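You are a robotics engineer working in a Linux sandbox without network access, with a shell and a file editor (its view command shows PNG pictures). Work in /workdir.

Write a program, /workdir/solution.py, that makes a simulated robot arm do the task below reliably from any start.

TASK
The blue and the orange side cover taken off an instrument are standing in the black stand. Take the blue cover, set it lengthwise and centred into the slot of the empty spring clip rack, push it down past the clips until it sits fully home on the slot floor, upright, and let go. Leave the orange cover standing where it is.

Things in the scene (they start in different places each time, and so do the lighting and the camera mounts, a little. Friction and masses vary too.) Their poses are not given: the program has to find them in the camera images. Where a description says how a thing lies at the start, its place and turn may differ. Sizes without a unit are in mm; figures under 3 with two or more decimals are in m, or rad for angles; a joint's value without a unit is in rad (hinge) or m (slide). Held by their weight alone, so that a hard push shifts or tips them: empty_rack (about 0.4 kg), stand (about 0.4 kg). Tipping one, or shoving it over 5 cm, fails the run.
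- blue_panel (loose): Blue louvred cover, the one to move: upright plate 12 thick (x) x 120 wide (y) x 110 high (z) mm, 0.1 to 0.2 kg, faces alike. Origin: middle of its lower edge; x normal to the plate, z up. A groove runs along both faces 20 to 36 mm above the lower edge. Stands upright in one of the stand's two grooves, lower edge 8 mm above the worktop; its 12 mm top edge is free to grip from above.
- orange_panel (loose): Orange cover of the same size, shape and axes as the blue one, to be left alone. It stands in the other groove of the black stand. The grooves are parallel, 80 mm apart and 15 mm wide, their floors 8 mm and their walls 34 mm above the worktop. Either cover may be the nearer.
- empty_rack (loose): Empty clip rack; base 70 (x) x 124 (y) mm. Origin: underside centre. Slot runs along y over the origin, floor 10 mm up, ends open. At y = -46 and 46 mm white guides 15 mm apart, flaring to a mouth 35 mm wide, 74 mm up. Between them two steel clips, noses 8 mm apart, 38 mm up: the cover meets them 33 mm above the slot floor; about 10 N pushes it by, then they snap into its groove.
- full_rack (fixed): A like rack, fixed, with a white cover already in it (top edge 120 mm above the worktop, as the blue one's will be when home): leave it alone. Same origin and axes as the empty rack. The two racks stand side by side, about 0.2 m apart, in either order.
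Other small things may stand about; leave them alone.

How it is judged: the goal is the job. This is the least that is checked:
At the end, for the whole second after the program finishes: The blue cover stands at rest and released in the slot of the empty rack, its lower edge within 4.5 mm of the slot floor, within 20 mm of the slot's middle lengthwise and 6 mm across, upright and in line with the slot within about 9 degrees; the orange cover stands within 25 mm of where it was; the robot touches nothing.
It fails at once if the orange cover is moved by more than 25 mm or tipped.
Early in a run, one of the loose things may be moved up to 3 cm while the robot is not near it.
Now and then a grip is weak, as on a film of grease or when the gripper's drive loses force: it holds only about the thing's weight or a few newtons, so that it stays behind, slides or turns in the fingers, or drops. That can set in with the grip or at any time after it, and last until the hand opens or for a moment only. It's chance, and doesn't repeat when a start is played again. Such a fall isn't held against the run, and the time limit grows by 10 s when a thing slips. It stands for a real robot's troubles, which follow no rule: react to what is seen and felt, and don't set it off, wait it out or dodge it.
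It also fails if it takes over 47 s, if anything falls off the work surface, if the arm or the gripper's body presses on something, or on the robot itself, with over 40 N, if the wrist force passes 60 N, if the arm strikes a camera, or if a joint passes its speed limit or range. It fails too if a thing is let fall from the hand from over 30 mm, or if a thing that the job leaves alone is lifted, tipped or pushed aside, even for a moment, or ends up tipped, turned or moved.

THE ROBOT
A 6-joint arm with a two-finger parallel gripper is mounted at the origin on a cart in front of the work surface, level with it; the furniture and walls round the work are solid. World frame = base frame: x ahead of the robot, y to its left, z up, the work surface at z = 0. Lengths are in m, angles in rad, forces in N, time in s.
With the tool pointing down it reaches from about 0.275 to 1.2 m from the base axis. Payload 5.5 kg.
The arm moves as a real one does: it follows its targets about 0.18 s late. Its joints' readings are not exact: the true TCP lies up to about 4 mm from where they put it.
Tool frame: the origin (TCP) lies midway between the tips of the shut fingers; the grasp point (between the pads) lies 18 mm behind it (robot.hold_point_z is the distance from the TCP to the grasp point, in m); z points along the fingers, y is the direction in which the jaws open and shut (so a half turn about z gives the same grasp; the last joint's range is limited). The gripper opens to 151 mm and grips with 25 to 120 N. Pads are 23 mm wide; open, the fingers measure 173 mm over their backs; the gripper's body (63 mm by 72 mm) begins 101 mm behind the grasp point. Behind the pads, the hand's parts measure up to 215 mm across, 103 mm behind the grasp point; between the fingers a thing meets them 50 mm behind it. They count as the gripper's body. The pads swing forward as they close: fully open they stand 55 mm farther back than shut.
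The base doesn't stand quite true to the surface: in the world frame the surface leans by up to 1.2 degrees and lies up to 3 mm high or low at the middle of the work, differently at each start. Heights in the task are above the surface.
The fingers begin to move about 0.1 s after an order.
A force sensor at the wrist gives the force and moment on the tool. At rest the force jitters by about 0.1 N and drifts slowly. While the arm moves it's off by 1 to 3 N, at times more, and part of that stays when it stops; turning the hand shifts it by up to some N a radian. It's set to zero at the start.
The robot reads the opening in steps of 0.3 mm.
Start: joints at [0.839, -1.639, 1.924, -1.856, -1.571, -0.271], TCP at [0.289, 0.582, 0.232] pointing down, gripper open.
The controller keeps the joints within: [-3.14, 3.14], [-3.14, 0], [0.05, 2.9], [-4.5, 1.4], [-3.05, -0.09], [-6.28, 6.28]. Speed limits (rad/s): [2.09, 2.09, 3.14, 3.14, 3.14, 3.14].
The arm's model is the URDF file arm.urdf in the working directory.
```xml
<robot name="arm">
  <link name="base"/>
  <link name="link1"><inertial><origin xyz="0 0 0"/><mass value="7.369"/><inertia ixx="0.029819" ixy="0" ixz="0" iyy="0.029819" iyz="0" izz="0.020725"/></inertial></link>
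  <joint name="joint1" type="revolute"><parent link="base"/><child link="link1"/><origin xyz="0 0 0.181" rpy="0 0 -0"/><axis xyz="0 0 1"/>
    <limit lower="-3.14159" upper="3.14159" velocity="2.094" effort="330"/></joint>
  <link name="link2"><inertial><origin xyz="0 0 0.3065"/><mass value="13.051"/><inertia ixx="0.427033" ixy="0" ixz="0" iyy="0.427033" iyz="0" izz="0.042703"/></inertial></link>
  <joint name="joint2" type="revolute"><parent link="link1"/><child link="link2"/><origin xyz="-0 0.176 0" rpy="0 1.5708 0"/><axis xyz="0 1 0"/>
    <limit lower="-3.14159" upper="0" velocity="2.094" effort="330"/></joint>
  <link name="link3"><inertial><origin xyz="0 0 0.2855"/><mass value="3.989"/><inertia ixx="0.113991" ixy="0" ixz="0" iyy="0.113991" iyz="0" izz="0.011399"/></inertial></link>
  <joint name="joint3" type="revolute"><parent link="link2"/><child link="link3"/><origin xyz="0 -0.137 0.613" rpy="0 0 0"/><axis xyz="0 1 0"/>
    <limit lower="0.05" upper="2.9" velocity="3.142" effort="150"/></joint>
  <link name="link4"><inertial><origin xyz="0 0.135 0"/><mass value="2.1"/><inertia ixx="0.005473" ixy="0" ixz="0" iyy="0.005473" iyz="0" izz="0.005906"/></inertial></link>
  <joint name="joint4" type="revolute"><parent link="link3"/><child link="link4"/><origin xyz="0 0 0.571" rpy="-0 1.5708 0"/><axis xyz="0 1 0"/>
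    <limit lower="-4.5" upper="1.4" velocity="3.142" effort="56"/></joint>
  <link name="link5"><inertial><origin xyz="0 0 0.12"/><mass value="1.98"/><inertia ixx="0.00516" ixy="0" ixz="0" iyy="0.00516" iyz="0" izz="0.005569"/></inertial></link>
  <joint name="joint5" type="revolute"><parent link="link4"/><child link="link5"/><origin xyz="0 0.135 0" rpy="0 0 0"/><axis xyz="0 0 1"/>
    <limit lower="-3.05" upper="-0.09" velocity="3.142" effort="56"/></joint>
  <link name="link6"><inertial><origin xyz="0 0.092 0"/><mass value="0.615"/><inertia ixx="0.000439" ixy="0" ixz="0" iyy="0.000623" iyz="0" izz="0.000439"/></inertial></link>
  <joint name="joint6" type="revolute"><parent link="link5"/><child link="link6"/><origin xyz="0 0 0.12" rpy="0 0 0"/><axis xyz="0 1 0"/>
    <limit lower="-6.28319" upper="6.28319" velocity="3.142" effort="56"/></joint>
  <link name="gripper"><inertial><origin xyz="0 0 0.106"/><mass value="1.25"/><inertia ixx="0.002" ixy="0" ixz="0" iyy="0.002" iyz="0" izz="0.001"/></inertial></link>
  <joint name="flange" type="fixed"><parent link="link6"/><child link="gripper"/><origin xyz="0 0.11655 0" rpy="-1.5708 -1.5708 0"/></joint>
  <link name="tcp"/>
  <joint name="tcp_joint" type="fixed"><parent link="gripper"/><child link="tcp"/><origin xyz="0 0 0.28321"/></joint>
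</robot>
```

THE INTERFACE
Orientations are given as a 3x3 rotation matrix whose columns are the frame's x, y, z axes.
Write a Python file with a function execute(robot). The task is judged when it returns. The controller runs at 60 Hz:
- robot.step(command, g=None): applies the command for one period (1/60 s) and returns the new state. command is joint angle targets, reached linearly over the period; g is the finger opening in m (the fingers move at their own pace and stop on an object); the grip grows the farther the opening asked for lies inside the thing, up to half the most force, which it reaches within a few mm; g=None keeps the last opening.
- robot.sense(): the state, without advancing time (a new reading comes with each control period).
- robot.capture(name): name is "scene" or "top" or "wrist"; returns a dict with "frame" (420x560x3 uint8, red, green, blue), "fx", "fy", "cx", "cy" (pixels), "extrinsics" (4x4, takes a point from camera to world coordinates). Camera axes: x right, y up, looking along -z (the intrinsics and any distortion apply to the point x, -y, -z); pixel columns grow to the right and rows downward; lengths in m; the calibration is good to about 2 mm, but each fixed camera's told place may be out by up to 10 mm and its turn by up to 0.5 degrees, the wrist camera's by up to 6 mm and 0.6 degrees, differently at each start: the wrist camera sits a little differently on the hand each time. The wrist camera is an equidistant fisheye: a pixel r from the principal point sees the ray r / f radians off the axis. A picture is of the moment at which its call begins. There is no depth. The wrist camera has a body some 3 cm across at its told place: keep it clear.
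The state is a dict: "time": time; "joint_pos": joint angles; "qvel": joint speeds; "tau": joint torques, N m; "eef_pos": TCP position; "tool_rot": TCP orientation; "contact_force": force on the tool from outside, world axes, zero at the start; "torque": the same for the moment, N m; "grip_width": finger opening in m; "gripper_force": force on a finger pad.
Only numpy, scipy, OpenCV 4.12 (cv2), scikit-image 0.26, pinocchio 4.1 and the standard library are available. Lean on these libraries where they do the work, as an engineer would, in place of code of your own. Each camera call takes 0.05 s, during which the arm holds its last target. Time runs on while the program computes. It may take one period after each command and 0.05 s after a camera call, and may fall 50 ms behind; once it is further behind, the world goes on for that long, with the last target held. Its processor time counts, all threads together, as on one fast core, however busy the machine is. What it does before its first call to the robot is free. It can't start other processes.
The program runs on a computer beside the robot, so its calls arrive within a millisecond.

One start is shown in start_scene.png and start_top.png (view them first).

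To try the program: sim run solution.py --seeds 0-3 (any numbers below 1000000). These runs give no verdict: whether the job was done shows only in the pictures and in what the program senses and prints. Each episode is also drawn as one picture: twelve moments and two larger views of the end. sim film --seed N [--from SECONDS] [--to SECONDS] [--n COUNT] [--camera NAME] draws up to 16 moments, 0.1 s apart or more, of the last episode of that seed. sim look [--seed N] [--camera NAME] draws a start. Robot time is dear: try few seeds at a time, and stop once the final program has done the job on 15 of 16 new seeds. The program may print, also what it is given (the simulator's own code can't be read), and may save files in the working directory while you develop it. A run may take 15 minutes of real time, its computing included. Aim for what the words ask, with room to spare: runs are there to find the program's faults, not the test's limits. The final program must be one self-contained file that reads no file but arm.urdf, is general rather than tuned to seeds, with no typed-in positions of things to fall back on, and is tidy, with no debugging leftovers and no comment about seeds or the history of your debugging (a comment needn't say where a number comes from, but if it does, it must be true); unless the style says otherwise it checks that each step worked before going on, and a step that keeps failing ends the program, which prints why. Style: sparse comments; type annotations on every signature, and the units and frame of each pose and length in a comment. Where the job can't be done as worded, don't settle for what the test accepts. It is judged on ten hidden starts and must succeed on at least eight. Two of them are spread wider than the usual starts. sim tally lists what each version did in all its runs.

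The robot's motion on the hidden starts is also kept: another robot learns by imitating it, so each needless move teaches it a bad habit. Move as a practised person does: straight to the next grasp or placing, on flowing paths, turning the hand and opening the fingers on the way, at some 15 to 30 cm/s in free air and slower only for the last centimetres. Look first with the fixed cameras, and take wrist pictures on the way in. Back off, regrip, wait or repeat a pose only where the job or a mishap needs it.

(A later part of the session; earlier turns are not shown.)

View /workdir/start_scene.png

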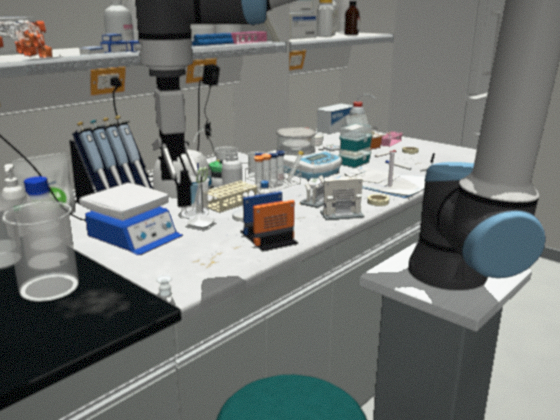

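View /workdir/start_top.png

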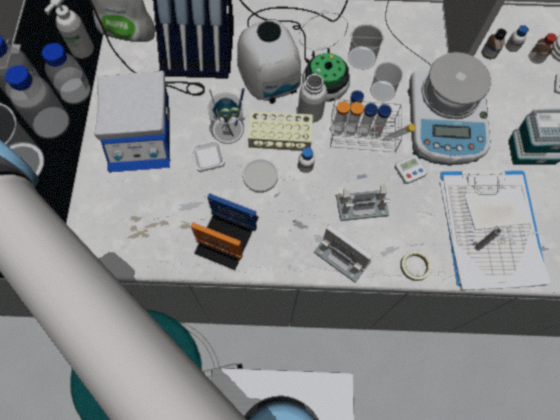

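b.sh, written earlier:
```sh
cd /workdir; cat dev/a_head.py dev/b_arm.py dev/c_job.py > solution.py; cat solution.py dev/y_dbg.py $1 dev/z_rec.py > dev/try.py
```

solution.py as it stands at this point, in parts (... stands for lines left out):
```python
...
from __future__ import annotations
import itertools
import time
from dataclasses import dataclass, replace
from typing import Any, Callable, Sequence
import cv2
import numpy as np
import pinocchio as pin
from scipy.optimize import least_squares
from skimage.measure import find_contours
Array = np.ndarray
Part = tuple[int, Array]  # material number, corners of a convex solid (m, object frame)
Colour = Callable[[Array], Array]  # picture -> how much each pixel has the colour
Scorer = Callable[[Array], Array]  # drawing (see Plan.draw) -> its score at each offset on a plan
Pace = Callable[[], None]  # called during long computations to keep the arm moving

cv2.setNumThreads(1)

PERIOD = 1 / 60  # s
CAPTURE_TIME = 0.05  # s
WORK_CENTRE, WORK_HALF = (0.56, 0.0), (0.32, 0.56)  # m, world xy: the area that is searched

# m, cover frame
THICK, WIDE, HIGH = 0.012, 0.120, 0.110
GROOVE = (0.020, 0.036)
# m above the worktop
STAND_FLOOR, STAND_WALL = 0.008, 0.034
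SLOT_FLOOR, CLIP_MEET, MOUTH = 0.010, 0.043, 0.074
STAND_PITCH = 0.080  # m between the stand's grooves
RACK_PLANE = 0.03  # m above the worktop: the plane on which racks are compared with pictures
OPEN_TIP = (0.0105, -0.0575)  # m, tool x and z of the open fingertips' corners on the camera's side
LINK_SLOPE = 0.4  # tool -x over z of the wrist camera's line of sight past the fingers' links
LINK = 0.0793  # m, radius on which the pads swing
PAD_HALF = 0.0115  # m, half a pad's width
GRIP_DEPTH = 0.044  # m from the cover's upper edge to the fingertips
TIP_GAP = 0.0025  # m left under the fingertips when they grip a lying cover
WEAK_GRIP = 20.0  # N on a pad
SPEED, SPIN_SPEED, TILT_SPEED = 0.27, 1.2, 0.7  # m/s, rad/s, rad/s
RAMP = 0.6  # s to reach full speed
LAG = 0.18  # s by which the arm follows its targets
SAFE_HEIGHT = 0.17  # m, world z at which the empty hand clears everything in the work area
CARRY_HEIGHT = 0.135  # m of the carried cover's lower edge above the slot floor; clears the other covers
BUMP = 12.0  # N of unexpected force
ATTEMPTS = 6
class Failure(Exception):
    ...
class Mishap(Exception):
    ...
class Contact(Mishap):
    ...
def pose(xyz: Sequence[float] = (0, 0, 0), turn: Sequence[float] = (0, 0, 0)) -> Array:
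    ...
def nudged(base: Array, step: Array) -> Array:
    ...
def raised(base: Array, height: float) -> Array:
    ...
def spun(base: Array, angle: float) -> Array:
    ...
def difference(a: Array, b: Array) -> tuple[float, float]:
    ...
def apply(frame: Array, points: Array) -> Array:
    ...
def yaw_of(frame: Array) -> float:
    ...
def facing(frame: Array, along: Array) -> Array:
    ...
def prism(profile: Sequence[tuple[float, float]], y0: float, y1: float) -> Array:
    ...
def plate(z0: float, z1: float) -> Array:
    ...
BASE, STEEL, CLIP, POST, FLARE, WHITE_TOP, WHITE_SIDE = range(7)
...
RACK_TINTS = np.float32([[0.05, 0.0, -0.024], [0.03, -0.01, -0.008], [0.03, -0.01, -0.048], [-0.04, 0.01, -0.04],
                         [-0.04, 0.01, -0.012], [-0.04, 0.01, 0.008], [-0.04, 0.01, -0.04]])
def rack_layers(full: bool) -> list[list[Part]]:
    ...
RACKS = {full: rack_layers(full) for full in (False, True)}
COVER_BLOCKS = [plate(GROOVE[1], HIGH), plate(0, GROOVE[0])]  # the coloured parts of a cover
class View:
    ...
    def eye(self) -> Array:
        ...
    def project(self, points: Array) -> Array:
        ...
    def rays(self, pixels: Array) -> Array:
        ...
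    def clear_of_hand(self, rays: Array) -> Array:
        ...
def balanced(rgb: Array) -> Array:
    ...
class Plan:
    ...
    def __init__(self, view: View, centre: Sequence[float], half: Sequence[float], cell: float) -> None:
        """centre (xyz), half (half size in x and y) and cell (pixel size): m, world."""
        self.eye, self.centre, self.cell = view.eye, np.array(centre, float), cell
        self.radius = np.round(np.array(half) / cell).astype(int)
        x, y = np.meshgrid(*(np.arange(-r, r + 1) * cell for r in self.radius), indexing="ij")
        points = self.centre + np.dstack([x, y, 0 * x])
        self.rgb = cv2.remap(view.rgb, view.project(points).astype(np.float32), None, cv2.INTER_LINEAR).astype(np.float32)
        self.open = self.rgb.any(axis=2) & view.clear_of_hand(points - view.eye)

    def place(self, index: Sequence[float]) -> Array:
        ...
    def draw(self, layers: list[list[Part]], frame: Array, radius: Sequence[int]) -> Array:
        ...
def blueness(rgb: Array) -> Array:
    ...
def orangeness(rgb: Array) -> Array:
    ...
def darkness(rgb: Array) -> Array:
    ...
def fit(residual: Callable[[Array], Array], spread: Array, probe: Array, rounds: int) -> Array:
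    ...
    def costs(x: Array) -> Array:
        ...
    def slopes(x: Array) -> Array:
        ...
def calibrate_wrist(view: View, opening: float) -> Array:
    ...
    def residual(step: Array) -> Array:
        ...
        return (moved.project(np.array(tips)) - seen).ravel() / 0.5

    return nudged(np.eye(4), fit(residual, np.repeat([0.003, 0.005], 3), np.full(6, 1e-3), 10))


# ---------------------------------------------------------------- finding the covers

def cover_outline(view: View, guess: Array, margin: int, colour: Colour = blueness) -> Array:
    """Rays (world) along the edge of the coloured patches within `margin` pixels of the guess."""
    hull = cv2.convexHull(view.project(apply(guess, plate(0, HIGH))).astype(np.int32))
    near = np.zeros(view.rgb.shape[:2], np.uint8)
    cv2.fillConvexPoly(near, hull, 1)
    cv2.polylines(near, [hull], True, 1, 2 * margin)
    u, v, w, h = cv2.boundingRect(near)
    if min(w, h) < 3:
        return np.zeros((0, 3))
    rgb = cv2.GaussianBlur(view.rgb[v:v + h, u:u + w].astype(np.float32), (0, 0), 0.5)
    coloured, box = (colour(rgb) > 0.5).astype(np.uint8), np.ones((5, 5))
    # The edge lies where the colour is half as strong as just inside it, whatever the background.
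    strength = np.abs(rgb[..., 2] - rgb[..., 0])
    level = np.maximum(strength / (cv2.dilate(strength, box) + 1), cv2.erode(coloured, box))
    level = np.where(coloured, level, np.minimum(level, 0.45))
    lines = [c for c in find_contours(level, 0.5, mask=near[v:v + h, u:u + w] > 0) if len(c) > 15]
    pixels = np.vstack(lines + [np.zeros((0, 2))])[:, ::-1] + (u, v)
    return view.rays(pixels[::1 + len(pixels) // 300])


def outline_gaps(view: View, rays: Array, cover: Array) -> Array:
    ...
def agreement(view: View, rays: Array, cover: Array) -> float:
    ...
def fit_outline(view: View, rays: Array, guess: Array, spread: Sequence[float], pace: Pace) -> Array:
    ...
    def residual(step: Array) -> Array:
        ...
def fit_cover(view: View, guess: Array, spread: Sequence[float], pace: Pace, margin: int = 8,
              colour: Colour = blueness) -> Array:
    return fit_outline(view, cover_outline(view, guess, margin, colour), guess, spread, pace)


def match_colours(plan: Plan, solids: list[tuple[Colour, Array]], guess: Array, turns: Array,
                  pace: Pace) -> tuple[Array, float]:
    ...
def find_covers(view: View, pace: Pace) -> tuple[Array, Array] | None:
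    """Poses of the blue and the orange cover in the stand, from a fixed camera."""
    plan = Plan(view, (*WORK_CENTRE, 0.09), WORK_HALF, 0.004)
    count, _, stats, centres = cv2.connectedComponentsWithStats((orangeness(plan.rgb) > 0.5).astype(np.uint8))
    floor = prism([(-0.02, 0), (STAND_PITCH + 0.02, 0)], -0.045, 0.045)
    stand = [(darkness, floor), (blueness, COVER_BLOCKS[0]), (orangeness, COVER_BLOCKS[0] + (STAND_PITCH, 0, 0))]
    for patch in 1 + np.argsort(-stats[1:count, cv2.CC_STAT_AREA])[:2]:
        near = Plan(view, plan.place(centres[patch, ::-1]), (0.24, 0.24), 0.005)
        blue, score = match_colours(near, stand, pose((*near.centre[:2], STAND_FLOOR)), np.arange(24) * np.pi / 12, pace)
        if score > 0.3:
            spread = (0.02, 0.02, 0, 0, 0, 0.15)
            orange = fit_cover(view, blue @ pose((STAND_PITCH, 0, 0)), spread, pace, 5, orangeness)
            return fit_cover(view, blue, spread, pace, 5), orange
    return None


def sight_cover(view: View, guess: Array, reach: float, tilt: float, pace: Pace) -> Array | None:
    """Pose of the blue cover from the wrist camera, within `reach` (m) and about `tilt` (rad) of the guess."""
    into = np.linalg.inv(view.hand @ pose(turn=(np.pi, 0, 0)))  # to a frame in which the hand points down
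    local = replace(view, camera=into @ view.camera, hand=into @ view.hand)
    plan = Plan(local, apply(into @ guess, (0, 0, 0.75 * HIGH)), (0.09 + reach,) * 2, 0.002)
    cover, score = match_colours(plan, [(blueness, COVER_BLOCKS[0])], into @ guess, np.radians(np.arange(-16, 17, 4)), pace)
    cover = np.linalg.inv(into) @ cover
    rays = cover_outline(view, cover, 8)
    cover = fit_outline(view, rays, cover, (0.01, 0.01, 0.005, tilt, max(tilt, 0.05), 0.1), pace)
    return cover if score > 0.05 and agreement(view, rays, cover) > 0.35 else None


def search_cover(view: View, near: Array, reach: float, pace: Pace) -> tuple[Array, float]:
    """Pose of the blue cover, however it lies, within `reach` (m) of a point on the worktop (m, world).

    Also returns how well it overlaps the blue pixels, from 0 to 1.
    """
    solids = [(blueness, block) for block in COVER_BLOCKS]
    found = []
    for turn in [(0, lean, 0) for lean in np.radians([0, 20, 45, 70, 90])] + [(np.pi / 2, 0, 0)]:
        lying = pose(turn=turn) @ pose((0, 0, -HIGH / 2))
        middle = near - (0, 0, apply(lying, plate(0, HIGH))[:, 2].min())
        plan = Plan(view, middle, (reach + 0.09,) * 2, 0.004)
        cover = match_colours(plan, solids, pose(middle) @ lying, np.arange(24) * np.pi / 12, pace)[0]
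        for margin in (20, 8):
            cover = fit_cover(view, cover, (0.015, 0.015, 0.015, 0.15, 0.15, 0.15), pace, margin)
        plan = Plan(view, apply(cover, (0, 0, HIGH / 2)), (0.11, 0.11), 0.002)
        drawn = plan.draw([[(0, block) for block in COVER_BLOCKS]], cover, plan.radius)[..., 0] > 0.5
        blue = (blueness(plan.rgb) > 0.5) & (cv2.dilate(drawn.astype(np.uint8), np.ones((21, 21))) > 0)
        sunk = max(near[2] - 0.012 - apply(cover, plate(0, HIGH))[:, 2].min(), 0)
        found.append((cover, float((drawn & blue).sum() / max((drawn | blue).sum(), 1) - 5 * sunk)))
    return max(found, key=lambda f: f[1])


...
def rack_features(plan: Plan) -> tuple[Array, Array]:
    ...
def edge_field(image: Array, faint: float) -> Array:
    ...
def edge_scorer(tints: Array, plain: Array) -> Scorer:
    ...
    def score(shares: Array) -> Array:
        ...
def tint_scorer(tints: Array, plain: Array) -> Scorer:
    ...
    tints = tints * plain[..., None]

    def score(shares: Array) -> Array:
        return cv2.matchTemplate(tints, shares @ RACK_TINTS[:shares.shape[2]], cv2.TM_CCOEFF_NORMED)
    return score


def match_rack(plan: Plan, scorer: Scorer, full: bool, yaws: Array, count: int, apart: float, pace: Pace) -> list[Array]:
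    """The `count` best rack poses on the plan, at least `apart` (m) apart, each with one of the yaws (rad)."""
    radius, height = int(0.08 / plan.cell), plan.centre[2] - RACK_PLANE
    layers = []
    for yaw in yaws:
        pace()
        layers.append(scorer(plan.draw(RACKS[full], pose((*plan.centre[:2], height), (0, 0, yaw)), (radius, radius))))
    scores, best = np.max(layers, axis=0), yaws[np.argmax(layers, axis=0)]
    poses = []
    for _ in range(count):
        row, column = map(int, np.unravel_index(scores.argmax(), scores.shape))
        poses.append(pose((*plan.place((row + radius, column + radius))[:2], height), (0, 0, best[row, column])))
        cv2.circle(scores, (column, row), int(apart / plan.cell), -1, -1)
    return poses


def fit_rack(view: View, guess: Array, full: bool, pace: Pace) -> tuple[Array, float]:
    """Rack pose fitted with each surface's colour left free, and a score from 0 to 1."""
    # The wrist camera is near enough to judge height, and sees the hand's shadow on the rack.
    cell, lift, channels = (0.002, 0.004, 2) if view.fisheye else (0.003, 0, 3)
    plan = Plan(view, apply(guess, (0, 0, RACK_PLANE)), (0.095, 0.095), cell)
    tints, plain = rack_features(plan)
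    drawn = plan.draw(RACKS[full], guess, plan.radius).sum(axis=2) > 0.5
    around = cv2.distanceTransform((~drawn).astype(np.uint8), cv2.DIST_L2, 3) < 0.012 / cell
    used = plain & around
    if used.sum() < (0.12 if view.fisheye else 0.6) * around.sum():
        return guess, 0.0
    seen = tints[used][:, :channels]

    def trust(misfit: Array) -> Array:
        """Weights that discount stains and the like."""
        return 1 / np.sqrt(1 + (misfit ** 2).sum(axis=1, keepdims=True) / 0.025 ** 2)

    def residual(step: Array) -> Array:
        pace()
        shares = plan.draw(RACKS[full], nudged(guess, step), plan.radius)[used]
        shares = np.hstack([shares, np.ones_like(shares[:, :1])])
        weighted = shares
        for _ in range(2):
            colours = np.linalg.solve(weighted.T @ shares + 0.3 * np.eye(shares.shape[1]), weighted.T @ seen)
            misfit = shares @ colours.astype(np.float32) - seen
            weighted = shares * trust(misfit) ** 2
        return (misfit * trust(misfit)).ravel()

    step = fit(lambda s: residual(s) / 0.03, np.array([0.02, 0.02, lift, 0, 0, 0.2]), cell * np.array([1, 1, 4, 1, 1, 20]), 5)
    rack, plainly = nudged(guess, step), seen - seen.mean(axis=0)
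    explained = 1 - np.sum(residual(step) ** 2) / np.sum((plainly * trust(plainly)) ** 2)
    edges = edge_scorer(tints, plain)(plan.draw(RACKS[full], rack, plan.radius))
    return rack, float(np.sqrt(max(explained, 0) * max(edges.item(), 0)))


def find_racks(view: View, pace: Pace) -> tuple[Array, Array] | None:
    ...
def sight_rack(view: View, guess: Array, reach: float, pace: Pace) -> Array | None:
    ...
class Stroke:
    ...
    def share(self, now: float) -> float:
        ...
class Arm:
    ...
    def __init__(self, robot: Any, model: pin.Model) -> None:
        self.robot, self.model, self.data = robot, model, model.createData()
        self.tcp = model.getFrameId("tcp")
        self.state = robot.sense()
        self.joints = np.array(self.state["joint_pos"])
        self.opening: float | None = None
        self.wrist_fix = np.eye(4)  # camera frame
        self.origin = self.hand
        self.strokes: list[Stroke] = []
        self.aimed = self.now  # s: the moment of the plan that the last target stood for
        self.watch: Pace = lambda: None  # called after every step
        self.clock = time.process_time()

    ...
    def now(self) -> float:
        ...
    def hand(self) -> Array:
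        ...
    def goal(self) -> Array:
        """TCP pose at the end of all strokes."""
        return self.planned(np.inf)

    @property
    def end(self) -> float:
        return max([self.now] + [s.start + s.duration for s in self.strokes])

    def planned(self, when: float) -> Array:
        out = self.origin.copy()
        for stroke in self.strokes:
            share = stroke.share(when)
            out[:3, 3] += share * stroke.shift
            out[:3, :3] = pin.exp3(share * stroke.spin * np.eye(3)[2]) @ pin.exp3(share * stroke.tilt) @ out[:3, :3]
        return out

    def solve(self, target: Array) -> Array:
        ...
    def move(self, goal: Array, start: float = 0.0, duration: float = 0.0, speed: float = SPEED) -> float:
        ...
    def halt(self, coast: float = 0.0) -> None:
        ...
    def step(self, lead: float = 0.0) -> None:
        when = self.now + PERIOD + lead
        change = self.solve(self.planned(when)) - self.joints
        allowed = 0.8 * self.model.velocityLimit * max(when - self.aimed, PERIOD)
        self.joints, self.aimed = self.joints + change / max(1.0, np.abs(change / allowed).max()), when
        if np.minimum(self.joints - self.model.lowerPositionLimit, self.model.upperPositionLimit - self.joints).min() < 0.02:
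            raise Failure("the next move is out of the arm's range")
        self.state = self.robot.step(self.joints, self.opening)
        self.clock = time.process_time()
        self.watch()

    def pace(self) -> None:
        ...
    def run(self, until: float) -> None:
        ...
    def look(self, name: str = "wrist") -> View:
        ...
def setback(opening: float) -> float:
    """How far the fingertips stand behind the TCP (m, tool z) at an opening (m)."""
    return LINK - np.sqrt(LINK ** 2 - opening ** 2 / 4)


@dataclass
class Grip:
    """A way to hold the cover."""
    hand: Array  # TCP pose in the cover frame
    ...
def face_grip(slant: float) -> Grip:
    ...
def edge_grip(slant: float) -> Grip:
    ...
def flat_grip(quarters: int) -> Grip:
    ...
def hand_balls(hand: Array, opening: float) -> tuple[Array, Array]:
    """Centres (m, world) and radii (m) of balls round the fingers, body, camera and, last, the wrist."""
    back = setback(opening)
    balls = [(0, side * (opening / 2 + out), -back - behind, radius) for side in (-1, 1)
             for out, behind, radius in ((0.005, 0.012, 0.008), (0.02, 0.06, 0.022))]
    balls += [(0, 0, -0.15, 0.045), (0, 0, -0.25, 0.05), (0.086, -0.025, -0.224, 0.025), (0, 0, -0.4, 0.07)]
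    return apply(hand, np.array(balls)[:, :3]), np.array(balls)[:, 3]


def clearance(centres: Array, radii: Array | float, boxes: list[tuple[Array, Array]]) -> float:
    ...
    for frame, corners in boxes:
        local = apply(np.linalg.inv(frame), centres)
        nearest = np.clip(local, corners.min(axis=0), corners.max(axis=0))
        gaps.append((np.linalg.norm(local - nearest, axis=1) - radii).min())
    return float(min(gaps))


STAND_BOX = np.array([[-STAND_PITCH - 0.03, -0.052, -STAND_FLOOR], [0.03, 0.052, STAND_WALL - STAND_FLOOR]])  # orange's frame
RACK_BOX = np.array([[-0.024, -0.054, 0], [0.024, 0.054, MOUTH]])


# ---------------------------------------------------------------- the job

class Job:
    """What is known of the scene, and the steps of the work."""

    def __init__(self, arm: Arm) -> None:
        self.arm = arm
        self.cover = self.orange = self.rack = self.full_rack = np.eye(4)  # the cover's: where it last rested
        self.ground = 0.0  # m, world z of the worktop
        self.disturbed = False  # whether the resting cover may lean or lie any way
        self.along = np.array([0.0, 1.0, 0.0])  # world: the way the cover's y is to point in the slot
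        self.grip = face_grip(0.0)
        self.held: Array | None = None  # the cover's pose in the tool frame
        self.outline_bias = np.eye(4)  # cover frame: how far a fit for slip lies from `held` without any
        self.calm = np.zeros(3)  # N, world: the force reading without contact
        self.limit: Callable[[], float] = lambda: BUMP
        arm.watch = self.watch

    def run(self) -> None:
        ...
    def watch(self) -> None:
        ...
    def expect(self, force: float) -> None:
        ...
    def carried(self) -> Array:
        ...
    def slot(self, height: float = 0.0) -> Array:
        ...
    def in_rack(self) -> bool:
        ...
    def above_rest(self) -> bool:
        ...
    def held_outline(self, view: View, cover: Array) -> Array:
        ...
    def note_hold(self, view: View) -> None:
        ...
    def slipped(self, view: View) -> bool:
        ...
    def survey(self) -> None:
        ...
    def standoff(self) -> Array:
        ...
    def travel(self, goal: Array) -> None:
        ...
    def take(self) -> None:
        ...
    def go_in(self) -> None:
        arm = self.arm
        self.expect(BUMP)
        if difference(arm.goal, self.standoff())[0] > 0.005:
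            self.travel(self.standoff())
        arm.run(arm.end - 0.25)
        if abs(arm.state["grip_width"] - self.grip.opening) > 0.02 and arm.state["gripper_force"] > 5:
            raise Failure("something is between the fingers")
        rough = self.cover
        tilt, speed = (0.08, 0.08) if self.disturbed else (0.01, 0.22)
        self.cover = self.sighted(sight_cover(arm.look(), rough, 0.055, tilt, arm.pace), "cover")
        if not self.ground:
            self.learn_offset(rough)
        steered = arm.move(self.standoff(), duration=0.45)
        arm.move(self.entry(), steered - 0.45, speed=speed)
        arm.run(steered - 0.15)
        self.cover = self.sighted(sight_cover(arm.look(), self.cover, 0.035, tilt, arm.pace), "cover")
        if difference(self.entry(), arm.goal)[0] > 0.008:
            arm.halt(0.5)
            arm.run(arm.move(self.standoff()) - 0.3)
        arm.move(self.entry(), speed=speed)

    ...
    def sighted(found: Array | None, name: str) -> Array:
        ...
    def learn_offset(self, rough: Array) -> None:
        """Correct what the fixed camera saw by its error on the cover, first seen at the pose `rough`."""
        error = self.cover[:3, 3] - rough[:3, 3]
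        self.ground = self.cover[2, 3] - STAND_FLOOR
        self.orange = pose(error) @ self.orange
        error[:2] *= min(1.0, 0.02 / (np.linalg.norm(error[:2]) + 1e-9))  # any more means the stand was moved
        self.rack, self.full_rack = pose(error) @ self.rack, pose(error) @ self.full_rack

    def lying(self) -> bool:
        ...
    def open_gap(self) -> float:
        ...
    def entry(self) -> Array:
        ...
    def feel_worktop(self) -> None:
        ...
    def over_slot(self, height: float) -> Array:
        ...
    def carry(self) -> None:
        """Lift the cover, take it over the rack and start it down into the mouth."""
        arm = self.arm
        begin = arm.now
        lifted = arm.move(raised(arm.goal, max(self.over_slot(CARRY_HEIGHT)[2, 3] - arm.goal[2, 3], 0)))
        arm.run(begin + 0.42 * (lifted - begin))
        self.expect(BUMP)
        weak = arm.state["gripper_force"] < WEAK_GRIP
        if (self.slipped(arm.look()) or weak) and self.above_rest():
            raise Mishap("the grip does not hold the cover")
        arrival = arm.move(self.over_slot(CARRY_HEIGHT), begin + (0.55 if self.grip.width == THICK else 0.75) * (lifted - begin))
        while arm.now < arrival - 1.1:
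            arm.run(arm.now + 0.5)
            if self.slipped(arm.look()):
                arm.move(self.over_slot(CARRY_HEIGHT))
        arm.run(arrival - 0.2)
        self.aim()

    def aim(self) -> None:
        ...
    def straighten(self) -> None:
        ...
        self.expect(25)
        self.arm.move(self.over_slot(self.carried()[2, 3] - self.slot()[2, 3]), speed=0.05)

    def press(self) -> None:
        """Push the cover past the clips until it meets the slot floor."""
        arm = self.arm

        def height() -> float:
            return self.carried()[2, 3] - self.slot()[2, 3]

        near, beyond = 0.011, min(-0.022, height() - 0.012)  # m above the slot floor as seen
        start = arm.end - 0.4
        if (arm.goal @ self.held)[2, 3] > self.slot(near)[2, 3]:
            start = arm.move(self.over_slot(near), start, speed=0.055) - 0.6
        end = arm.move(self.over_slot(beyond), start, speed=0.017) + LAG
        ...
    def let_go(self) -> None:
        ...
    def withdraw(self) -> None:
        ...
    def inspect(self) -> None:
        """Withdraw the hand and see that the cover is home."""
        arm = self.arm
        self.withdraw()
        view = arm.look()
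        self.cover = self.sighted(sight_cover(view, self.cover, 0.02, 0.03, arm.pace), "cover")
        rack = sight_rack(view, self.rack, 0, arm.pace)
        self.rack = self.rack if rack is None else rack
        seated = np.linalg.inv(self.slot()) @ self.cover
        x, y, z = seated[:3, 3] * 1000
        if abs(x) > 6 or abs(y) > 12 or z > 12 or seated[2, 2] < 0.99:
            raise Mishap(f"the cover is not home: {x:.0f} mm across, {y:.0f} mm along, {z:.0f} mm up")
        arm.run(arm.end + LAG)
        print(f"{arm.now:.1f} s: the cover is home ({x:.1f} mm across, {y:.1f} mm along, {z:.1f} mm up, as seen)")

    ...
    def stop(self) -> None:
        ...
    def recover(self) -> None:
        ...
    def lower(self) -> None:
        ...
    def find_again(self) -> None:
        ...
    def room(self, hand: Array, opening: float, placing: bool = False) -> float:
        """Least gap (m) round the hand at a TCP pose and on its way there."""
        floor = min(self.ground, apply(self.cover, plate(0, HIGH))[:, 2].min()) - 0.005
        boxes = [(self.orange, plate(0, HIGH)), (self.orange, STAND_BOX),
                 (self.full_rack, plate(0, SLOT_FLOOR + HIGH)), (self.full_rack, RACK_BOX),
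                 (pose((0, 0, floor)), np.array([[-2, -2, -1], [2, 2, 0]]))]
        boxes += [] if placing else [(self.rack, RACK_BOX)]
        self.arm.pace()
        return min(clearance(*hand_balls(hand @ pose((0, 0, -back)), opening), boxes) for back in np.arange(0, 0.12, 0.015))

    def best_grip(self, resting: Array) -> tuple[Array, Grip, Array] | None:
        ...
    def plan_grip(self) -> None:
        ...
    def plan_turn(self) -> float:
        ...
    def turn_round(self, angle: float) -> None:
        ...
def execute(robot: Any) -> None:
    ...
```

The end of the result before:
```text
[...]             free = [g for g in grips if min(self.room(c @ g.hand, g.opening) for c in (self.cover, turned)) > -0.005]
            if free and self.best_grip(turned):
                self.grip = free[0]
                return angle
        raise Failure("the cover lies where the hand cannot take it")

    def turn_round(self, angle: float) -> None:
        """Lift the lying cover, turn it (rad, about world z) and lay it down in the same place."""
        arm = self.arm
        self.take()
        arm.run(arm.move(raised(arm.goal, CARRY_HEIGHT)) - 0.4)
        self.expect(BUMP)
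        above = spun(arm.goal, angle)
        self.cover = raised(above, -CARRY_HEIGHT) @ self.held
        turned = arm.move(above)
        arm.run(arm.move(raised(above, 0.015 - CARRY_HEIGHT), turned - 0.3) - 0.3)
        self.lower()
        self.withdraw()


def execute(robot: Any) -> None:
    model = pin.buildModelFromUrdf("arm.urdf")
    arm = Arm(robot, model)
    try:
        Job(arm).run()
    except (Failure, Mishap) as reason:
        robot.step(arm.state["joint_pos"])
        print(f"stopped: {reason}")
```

```bash
cd /workdir/dev && cat ed.py && cat > e9.py <<'EOF'
from ed import Ed
e = Ed('c_job.py')
e.rep("""        self.cover = self.orange = self.rack = self.full_rack = np.eye(4)  # the cover's: where it last rested
        self.ground = 0.0  # m, world z of the worktop
""", """        self.cover = np.eye(4)  # pose (m, world) at which the blue cover last rested
        self.orange = self.rack = self.full_rack = np.eye(4)  # poses (m, world)
        self.ground = 0.0  # m, world z of the worktop
        self.offset_known = False  # whether the wrist camera has corrected the fixed camera
""")
e.rep("if not self.ground:", "if not self.offset_known:")
e.rep("        self.ground = self.cover[2, 3] - STAND_FLOOR\n", "        self.ground, self.offset_known = self.cover[2, 3] - STAND_FLOOR, True\n")
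e.rep("# the cover's pose in the tool frame", "# the cover's pose (m, tool frame)")
e.rep("        self.limit: Callable[[], float] = lambda: BUMP\n", "        self.limit: Callable[[], float] = lambda: BUMP  # N of load that counts as a contact\n")
e.rep("    hand: Array  # TCP pose in the cover frame", "    hand: Array  # TCP pose (m, cover frame)")
e.rep("""    balls = [(0, side""", """    # x, y, z and radius: m, tool frame
    balls = [(0, side""")
e.rep("""STAND_BOX = np.array([[-STAND_PITCH - 0.03, -0.052, -STAND_FLOOR], [0.03, 0.052, STAND_WALL - STAND_FLOOR]])  # orange's frame
RACK_BOX = np.array([[-0.024, -0.054, 0], [0.024, 0.054, MOUTH]])
""", """# Opposite corners (m) of the stand in the orange cover's frame, and of a rack's guides in its own.
STAND_BOX = np.array([[-STAND_PITCH - 0.03, -0.052, -STAND_FLOOR], [0.03, 0.052, STAND_WALL - STAND_FLOOR]])
RACK_BOX = np.array([[-0.024, -0.054, 0], [0.024, 0.054, MOUTH]])
""")
e.rep("""        arrival = arm.move(self.over_slot(CARRY_HEIGHT), begin + (0.55 if self.grip.width == THICK else 0.75) * (lifted - begin))
""", """        rising = 0.55 if self.grip.width == THICK else 0.75  # share of the lift that goes straight up
        arrival = arm.move(self.over_slot(CARRY_HEIGHT), begin + rising * (lifted - begin))
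""")
e.rep("""        def height() -> float:
""", """        def height() -> float:
            \"\"\"Of the cover's lower edge above the slot floor (m).\"\"\"
""")
e.rep("""        x, y, z = seated[:3, 3] * 1000
""", """        x, y, z = seated[:3, 3] * 1000  # mm, slot frame
""")
e.rep("""        return min(clearance(*hand_balls(hand @ pose((0, 0, -back)), opening), boxes) for back in np.arange(0, 0.12, 0.015))
""", """        way = [hand @ pose((0, 0, -back)) for back in np.arange(0, 0.12, 0.015)]
        return min(clearance(*hand_balls(at, opening), boxes) for at in way)
""")
e.save()
e = Ed('b_arm.py')
e.rep("self.opening: float | None = None\n", "self.opening: float | None = None  # m\n")
e.rep("self.wrist_fix = np.eye(4)  # camera frame", "self.wrist_fix = np.eye(4)  # correction to the told wrist camera pose (m, camera frame)")
e.rep("        self.origin = self.hand\n", "        self.origin = self.hand  # TCP pose (m, world) from which the strokes start\n")
e.rep("""        if np.minimum(self.joints - self.model.lowerPositionLimit, self.model.upperPositionLimit - self.joints).min() < 0.02:
""", """        spare = np.minimum(self.joints - self.model.lowerPositionLimit, self.model.upperPositionLimit - self.joints)
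        if spare.min() < 0.02:
""")
e.rep("""    def planned(self, when: float) -> Array:
""", """    def planned(self, when: float) -> Array:
        \"\"\"TCP pose at a time (s).\"\"\"
""")
e.save()
e = Ed('a_head.py')
e.rep("""    step = fit(lambda s: residual(s) / 0.03, np.array([0.02, 0.02, lift, 0, 0, 0.2]), cell * np.array([1, 1, 4, 1, 1, 20]), 5)
""", """    spread = np.array([0.02, 0.02, lift, 0, 0, 0.2])  # m and rad, rack frame
    step = fit(lambda s: residual(s) / 0.03, spread, cell * np.array([1, 1, 4, 1, 1, 20]), 5)
""")
e.rep("""    cover, score = match_colours(plan, [(blueness, COVER_BLOCKS[0])], into @ guess, np.radians(np.arange(-16, 17, 4)), pace)
""", """    turns = np.radians(np.arange(-16, 17, 4))
    cover, score = match_colours(plan, [(blueness, COVER_BLOCKS[0])], into @ guess, turns, pace)
""")
e.rep("""        blue, score = match_colours(near, stand, pose((*near.centre[:2], STAND_FLOOR)), np.arange(24) * np.pi / 12, pace)
""", """        blue, score = match_colours(near, stand, pose((*near.centre[:2], STAND_FLOOR)), ALL_ROUND, pace)
""")
e.rep("pose(middle) @ lying, np.arange(24) * np.pi / 12, pace)", "pose(middle) @ lying, ALL_ROUND, pace)")
e.rep("""the area that is searched
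""", """the area that is searched
ALL_ROUND = np.arange(24) * np.pi / 12  # rad, headings tried in a search
""")
e.rep("""def match_rack(plan: Plan, scorer: Scorer, full: bool, yaws: Array, count: int, apart: float, pace: Pace) -> list[Array]:
""", """def match_rack(plan: Plan, scorer: Scorer, full: bool, yaws: Array, count: int, apart: float,
               pace: Pace) -> list[Array]:
""")
e.rep("""              colour: Colour = blueness) -> Array:
    return fit_outline(""", """              colour: Colour = blueness) -> Array:
    \"\"\"Cover pose fitted to the coloured outline within `margin` pixels of the guess.\"\"\"
    return fit_outline(""")
e.save()
EOF
python3 e9.py && cd .. && sh dev/b.sh && awk 'length>120{print FILENAME": "FNR": "length}' solution.py
python3 - <<'EOF'
import ast,re
src=open('/workdir/solution.py').read()
t=ast.parse(src)
for n in ast.walk(t):
    if isinstance(n,ast.FunctionDef):
        if n.returns is None: print('ret',n.name)
        for a in n.args.args:
            if a.annotation is None and a.arg!='self': print('arg',n.name,a.arg)
names=set()
for n in ast.walk(t):
    if isinstance(n,(ast.FunctionDef,ast.ClassDef)): names.add(n.name)
    if isinstance(n,ast.Name) and isinstance(n.ctx,ast.Store): names.add(n.id)
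    if isinstance(n,ast.Attribute) and isinstance(n.ctx,ast.Store): names.add(n.attr)
    if isinstance(n,ast.alias): names.add((n.asname or n.name))
for k in sorted(names):
    if len(re.findall(r'\b'+k+r'\b',src))<2: print('unused',k)
EOF
```

```text
class Ed:
    def __init__(s,f): s.f=f;s.s=open(f).read()
    def rep(s,a,b): assert s.s.count(a)==1,(s.s.count(a),a); s.s=s.s.replace(a,b)
    def span(s,a,b,c): i=s.s.index(a);j=s.s.index(b,i) if b else len(s.s);s.s=s.s[:i]+c+s.s[j:]
    def save(s): open(s.f,'w').write(s.s)
solution.py: 208: 122
unused annotations
unused execute
```

```bash
cd /workdir/dev && python3 - <<'EOF'
from ed import Ed
e=Ed('a_head.py')
e.rep("""        self.rgb = cv2.remap(view.rgb, view.project(points).astype(np.float32), None, cv2.INTER_LINEAR).astype(np.float32)
""","""        pixels = view.project(points).astype(np.float32)
        self.rgb = cv2.remap(view.rgb, pixels, None, cv2.INTER_LINEAR).astype(np.float32)
""")
e.save()
EOF
cd .. && sh dev/b.sh && cat dev/y_dbg.py dev/z_rec.py && time sim run solution.py --seeds 100-103
```

```text


def _P(T): return None if T is None else np.r_[T[:3,3]*1e3,np.degrees(pin.log3(T[:3,:3]))].round(1)
np.set_printoptions(precision=3,suppress=True,linewidth=200)
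_A=[]
def _trace(name,fmt):
    f=globals()[name]
    def g(*a,**k):
        r=f(*a,**k);print(f'  [{_A[0].now:.2f}] {name}',fmt(r));return r
    globals()[name]=g
_i=Arm.__init__
def _init(s,*a): _A[:]=[s];_i(s,*a)
Arm.__init__=_init
for _n in('sight_cover','sight_rack','calibrate_wrist'): _trace(_n,_P)
_trace('find_racks',lambda r:r and [_P(x) for x in r]);_trace('find_covers',lambda r:r and _P(r[0]));_trace('search_cover',lambda r:(_P(r[0]),r[0][2,:3],round(r[1],2)))
_sl=Job.slipped
def _slipped(s,v):
    h=s.held;r=_sl(s,v)
    if r: print(f'  [{s.arm.now:.2f}] slipped',_P(np.linalg.inv(h)@s.held),round(s.arm.state['gripper_force']))
    return r
Job.slipped=_slipped
_lg=Job.let_go
def _let_go(s):
    if s.held is not None: print(f'  [{s.arm.now:.2f}] let go at',_P(np.linalg.inv(s.slot())@s.carried()))
    _lg(s)
Job.let_go=_let_go
_cg=Job.plan_grip
def _choose(s): _cg(s);print('  grip',s.grip.width,_P(s.grip.hand),'tool z',(s.cover@s.grip.hand)[:3,2],'place',(s.slot()@s.grip.hand)[:3,2])
Job.plan_grip=_choose


import pickle as _pk
_execute=execute
class _Rec:
    def __init__(s,r): s.r=r;s.log=[];s.shots=[];s.hold_point_z=r.hold_point_z;s.st=None
    def sense(s): s.st=s.r.sense();return s.st
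    def step(s,q,g=None):
        if '_hook' in globals(): q,g=_hook(s,q,g)
        s.st=s.r.step(q,g);s.log.append((np.array(q),g,s.st));return s.st
    def capture(s,n):
        st=s.r.sense();c=s.r.capture(n);s.shots.append((n,st,c));return c
def execute(robot):
    r=_Rec(robot)
    try: _execute(r)
    finally:
        n=f'data/run_{int(time.time()*10)%10**7}.pkl';print(n);_pk.dump((r.shots,r.log),open(n,'wb'))
seed 100: ran (11.18 s)
  peaks (forces smoothed over 0.04 s; joint_speed as a share of its limit): {'wrist_N': 30.46, 'joint_speed': 0.39}
  printed:
    9.9 s: the cover is home (2.1 mm across, 0.7 mm along, -2.1 mm up, as seen)
seed 101: ran (12.03 s)
  peaks (forces smoothed over 0.04 s; joint_speed as a share of its limit): {'wrist_N': 25.81, 'joint_speed': 0.34}
  printed:
    10.7 s: the cover is home (1.7 mm across, -1.4 mm along, -0.8 mm up, as seen)
seed 102: ran (10.88 s)
  peaks (forces smoothed over 0.04 s; joint_speed as a share of its limit): {'wrist_N': 26.03, 'joint_speed': 0.48}
  printed:
    9.6 s: the cover is home (1.2 mm across, -0.2 mm along, -1.3 mm up, as seen)
seed 103: ran (11.12 s)
  peaks (forces smoothed over 0.04 s; joint_speed as a share of its limit): {'wrist_N': 28.96, 'joint_speed': 0.37}
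  printed:
    9.8 s: the cover is home (2.1 mm across, -1.2 mm along, -2.8 mm up, as seen)
seed 100 drawn, picture: /workdir/pics/film_30_100.png
seed 101 drawn, picture: /workdir/pics/film_30_101.png
seed 102 drawn, picture: /workdir/pics/film_30_102.png
seed 103 drawn, picture: /workdir/pics/film_30_103.png
4 run

real	1m12.108s
user	0m0.038s
sys	0m0.004s
```

View /workdir/pics/film_30_100.png

View /workdir/pics/film_30_101.png

View /workdir/pics/film_30_102.png

View /workdir/pics/film_30_103.png

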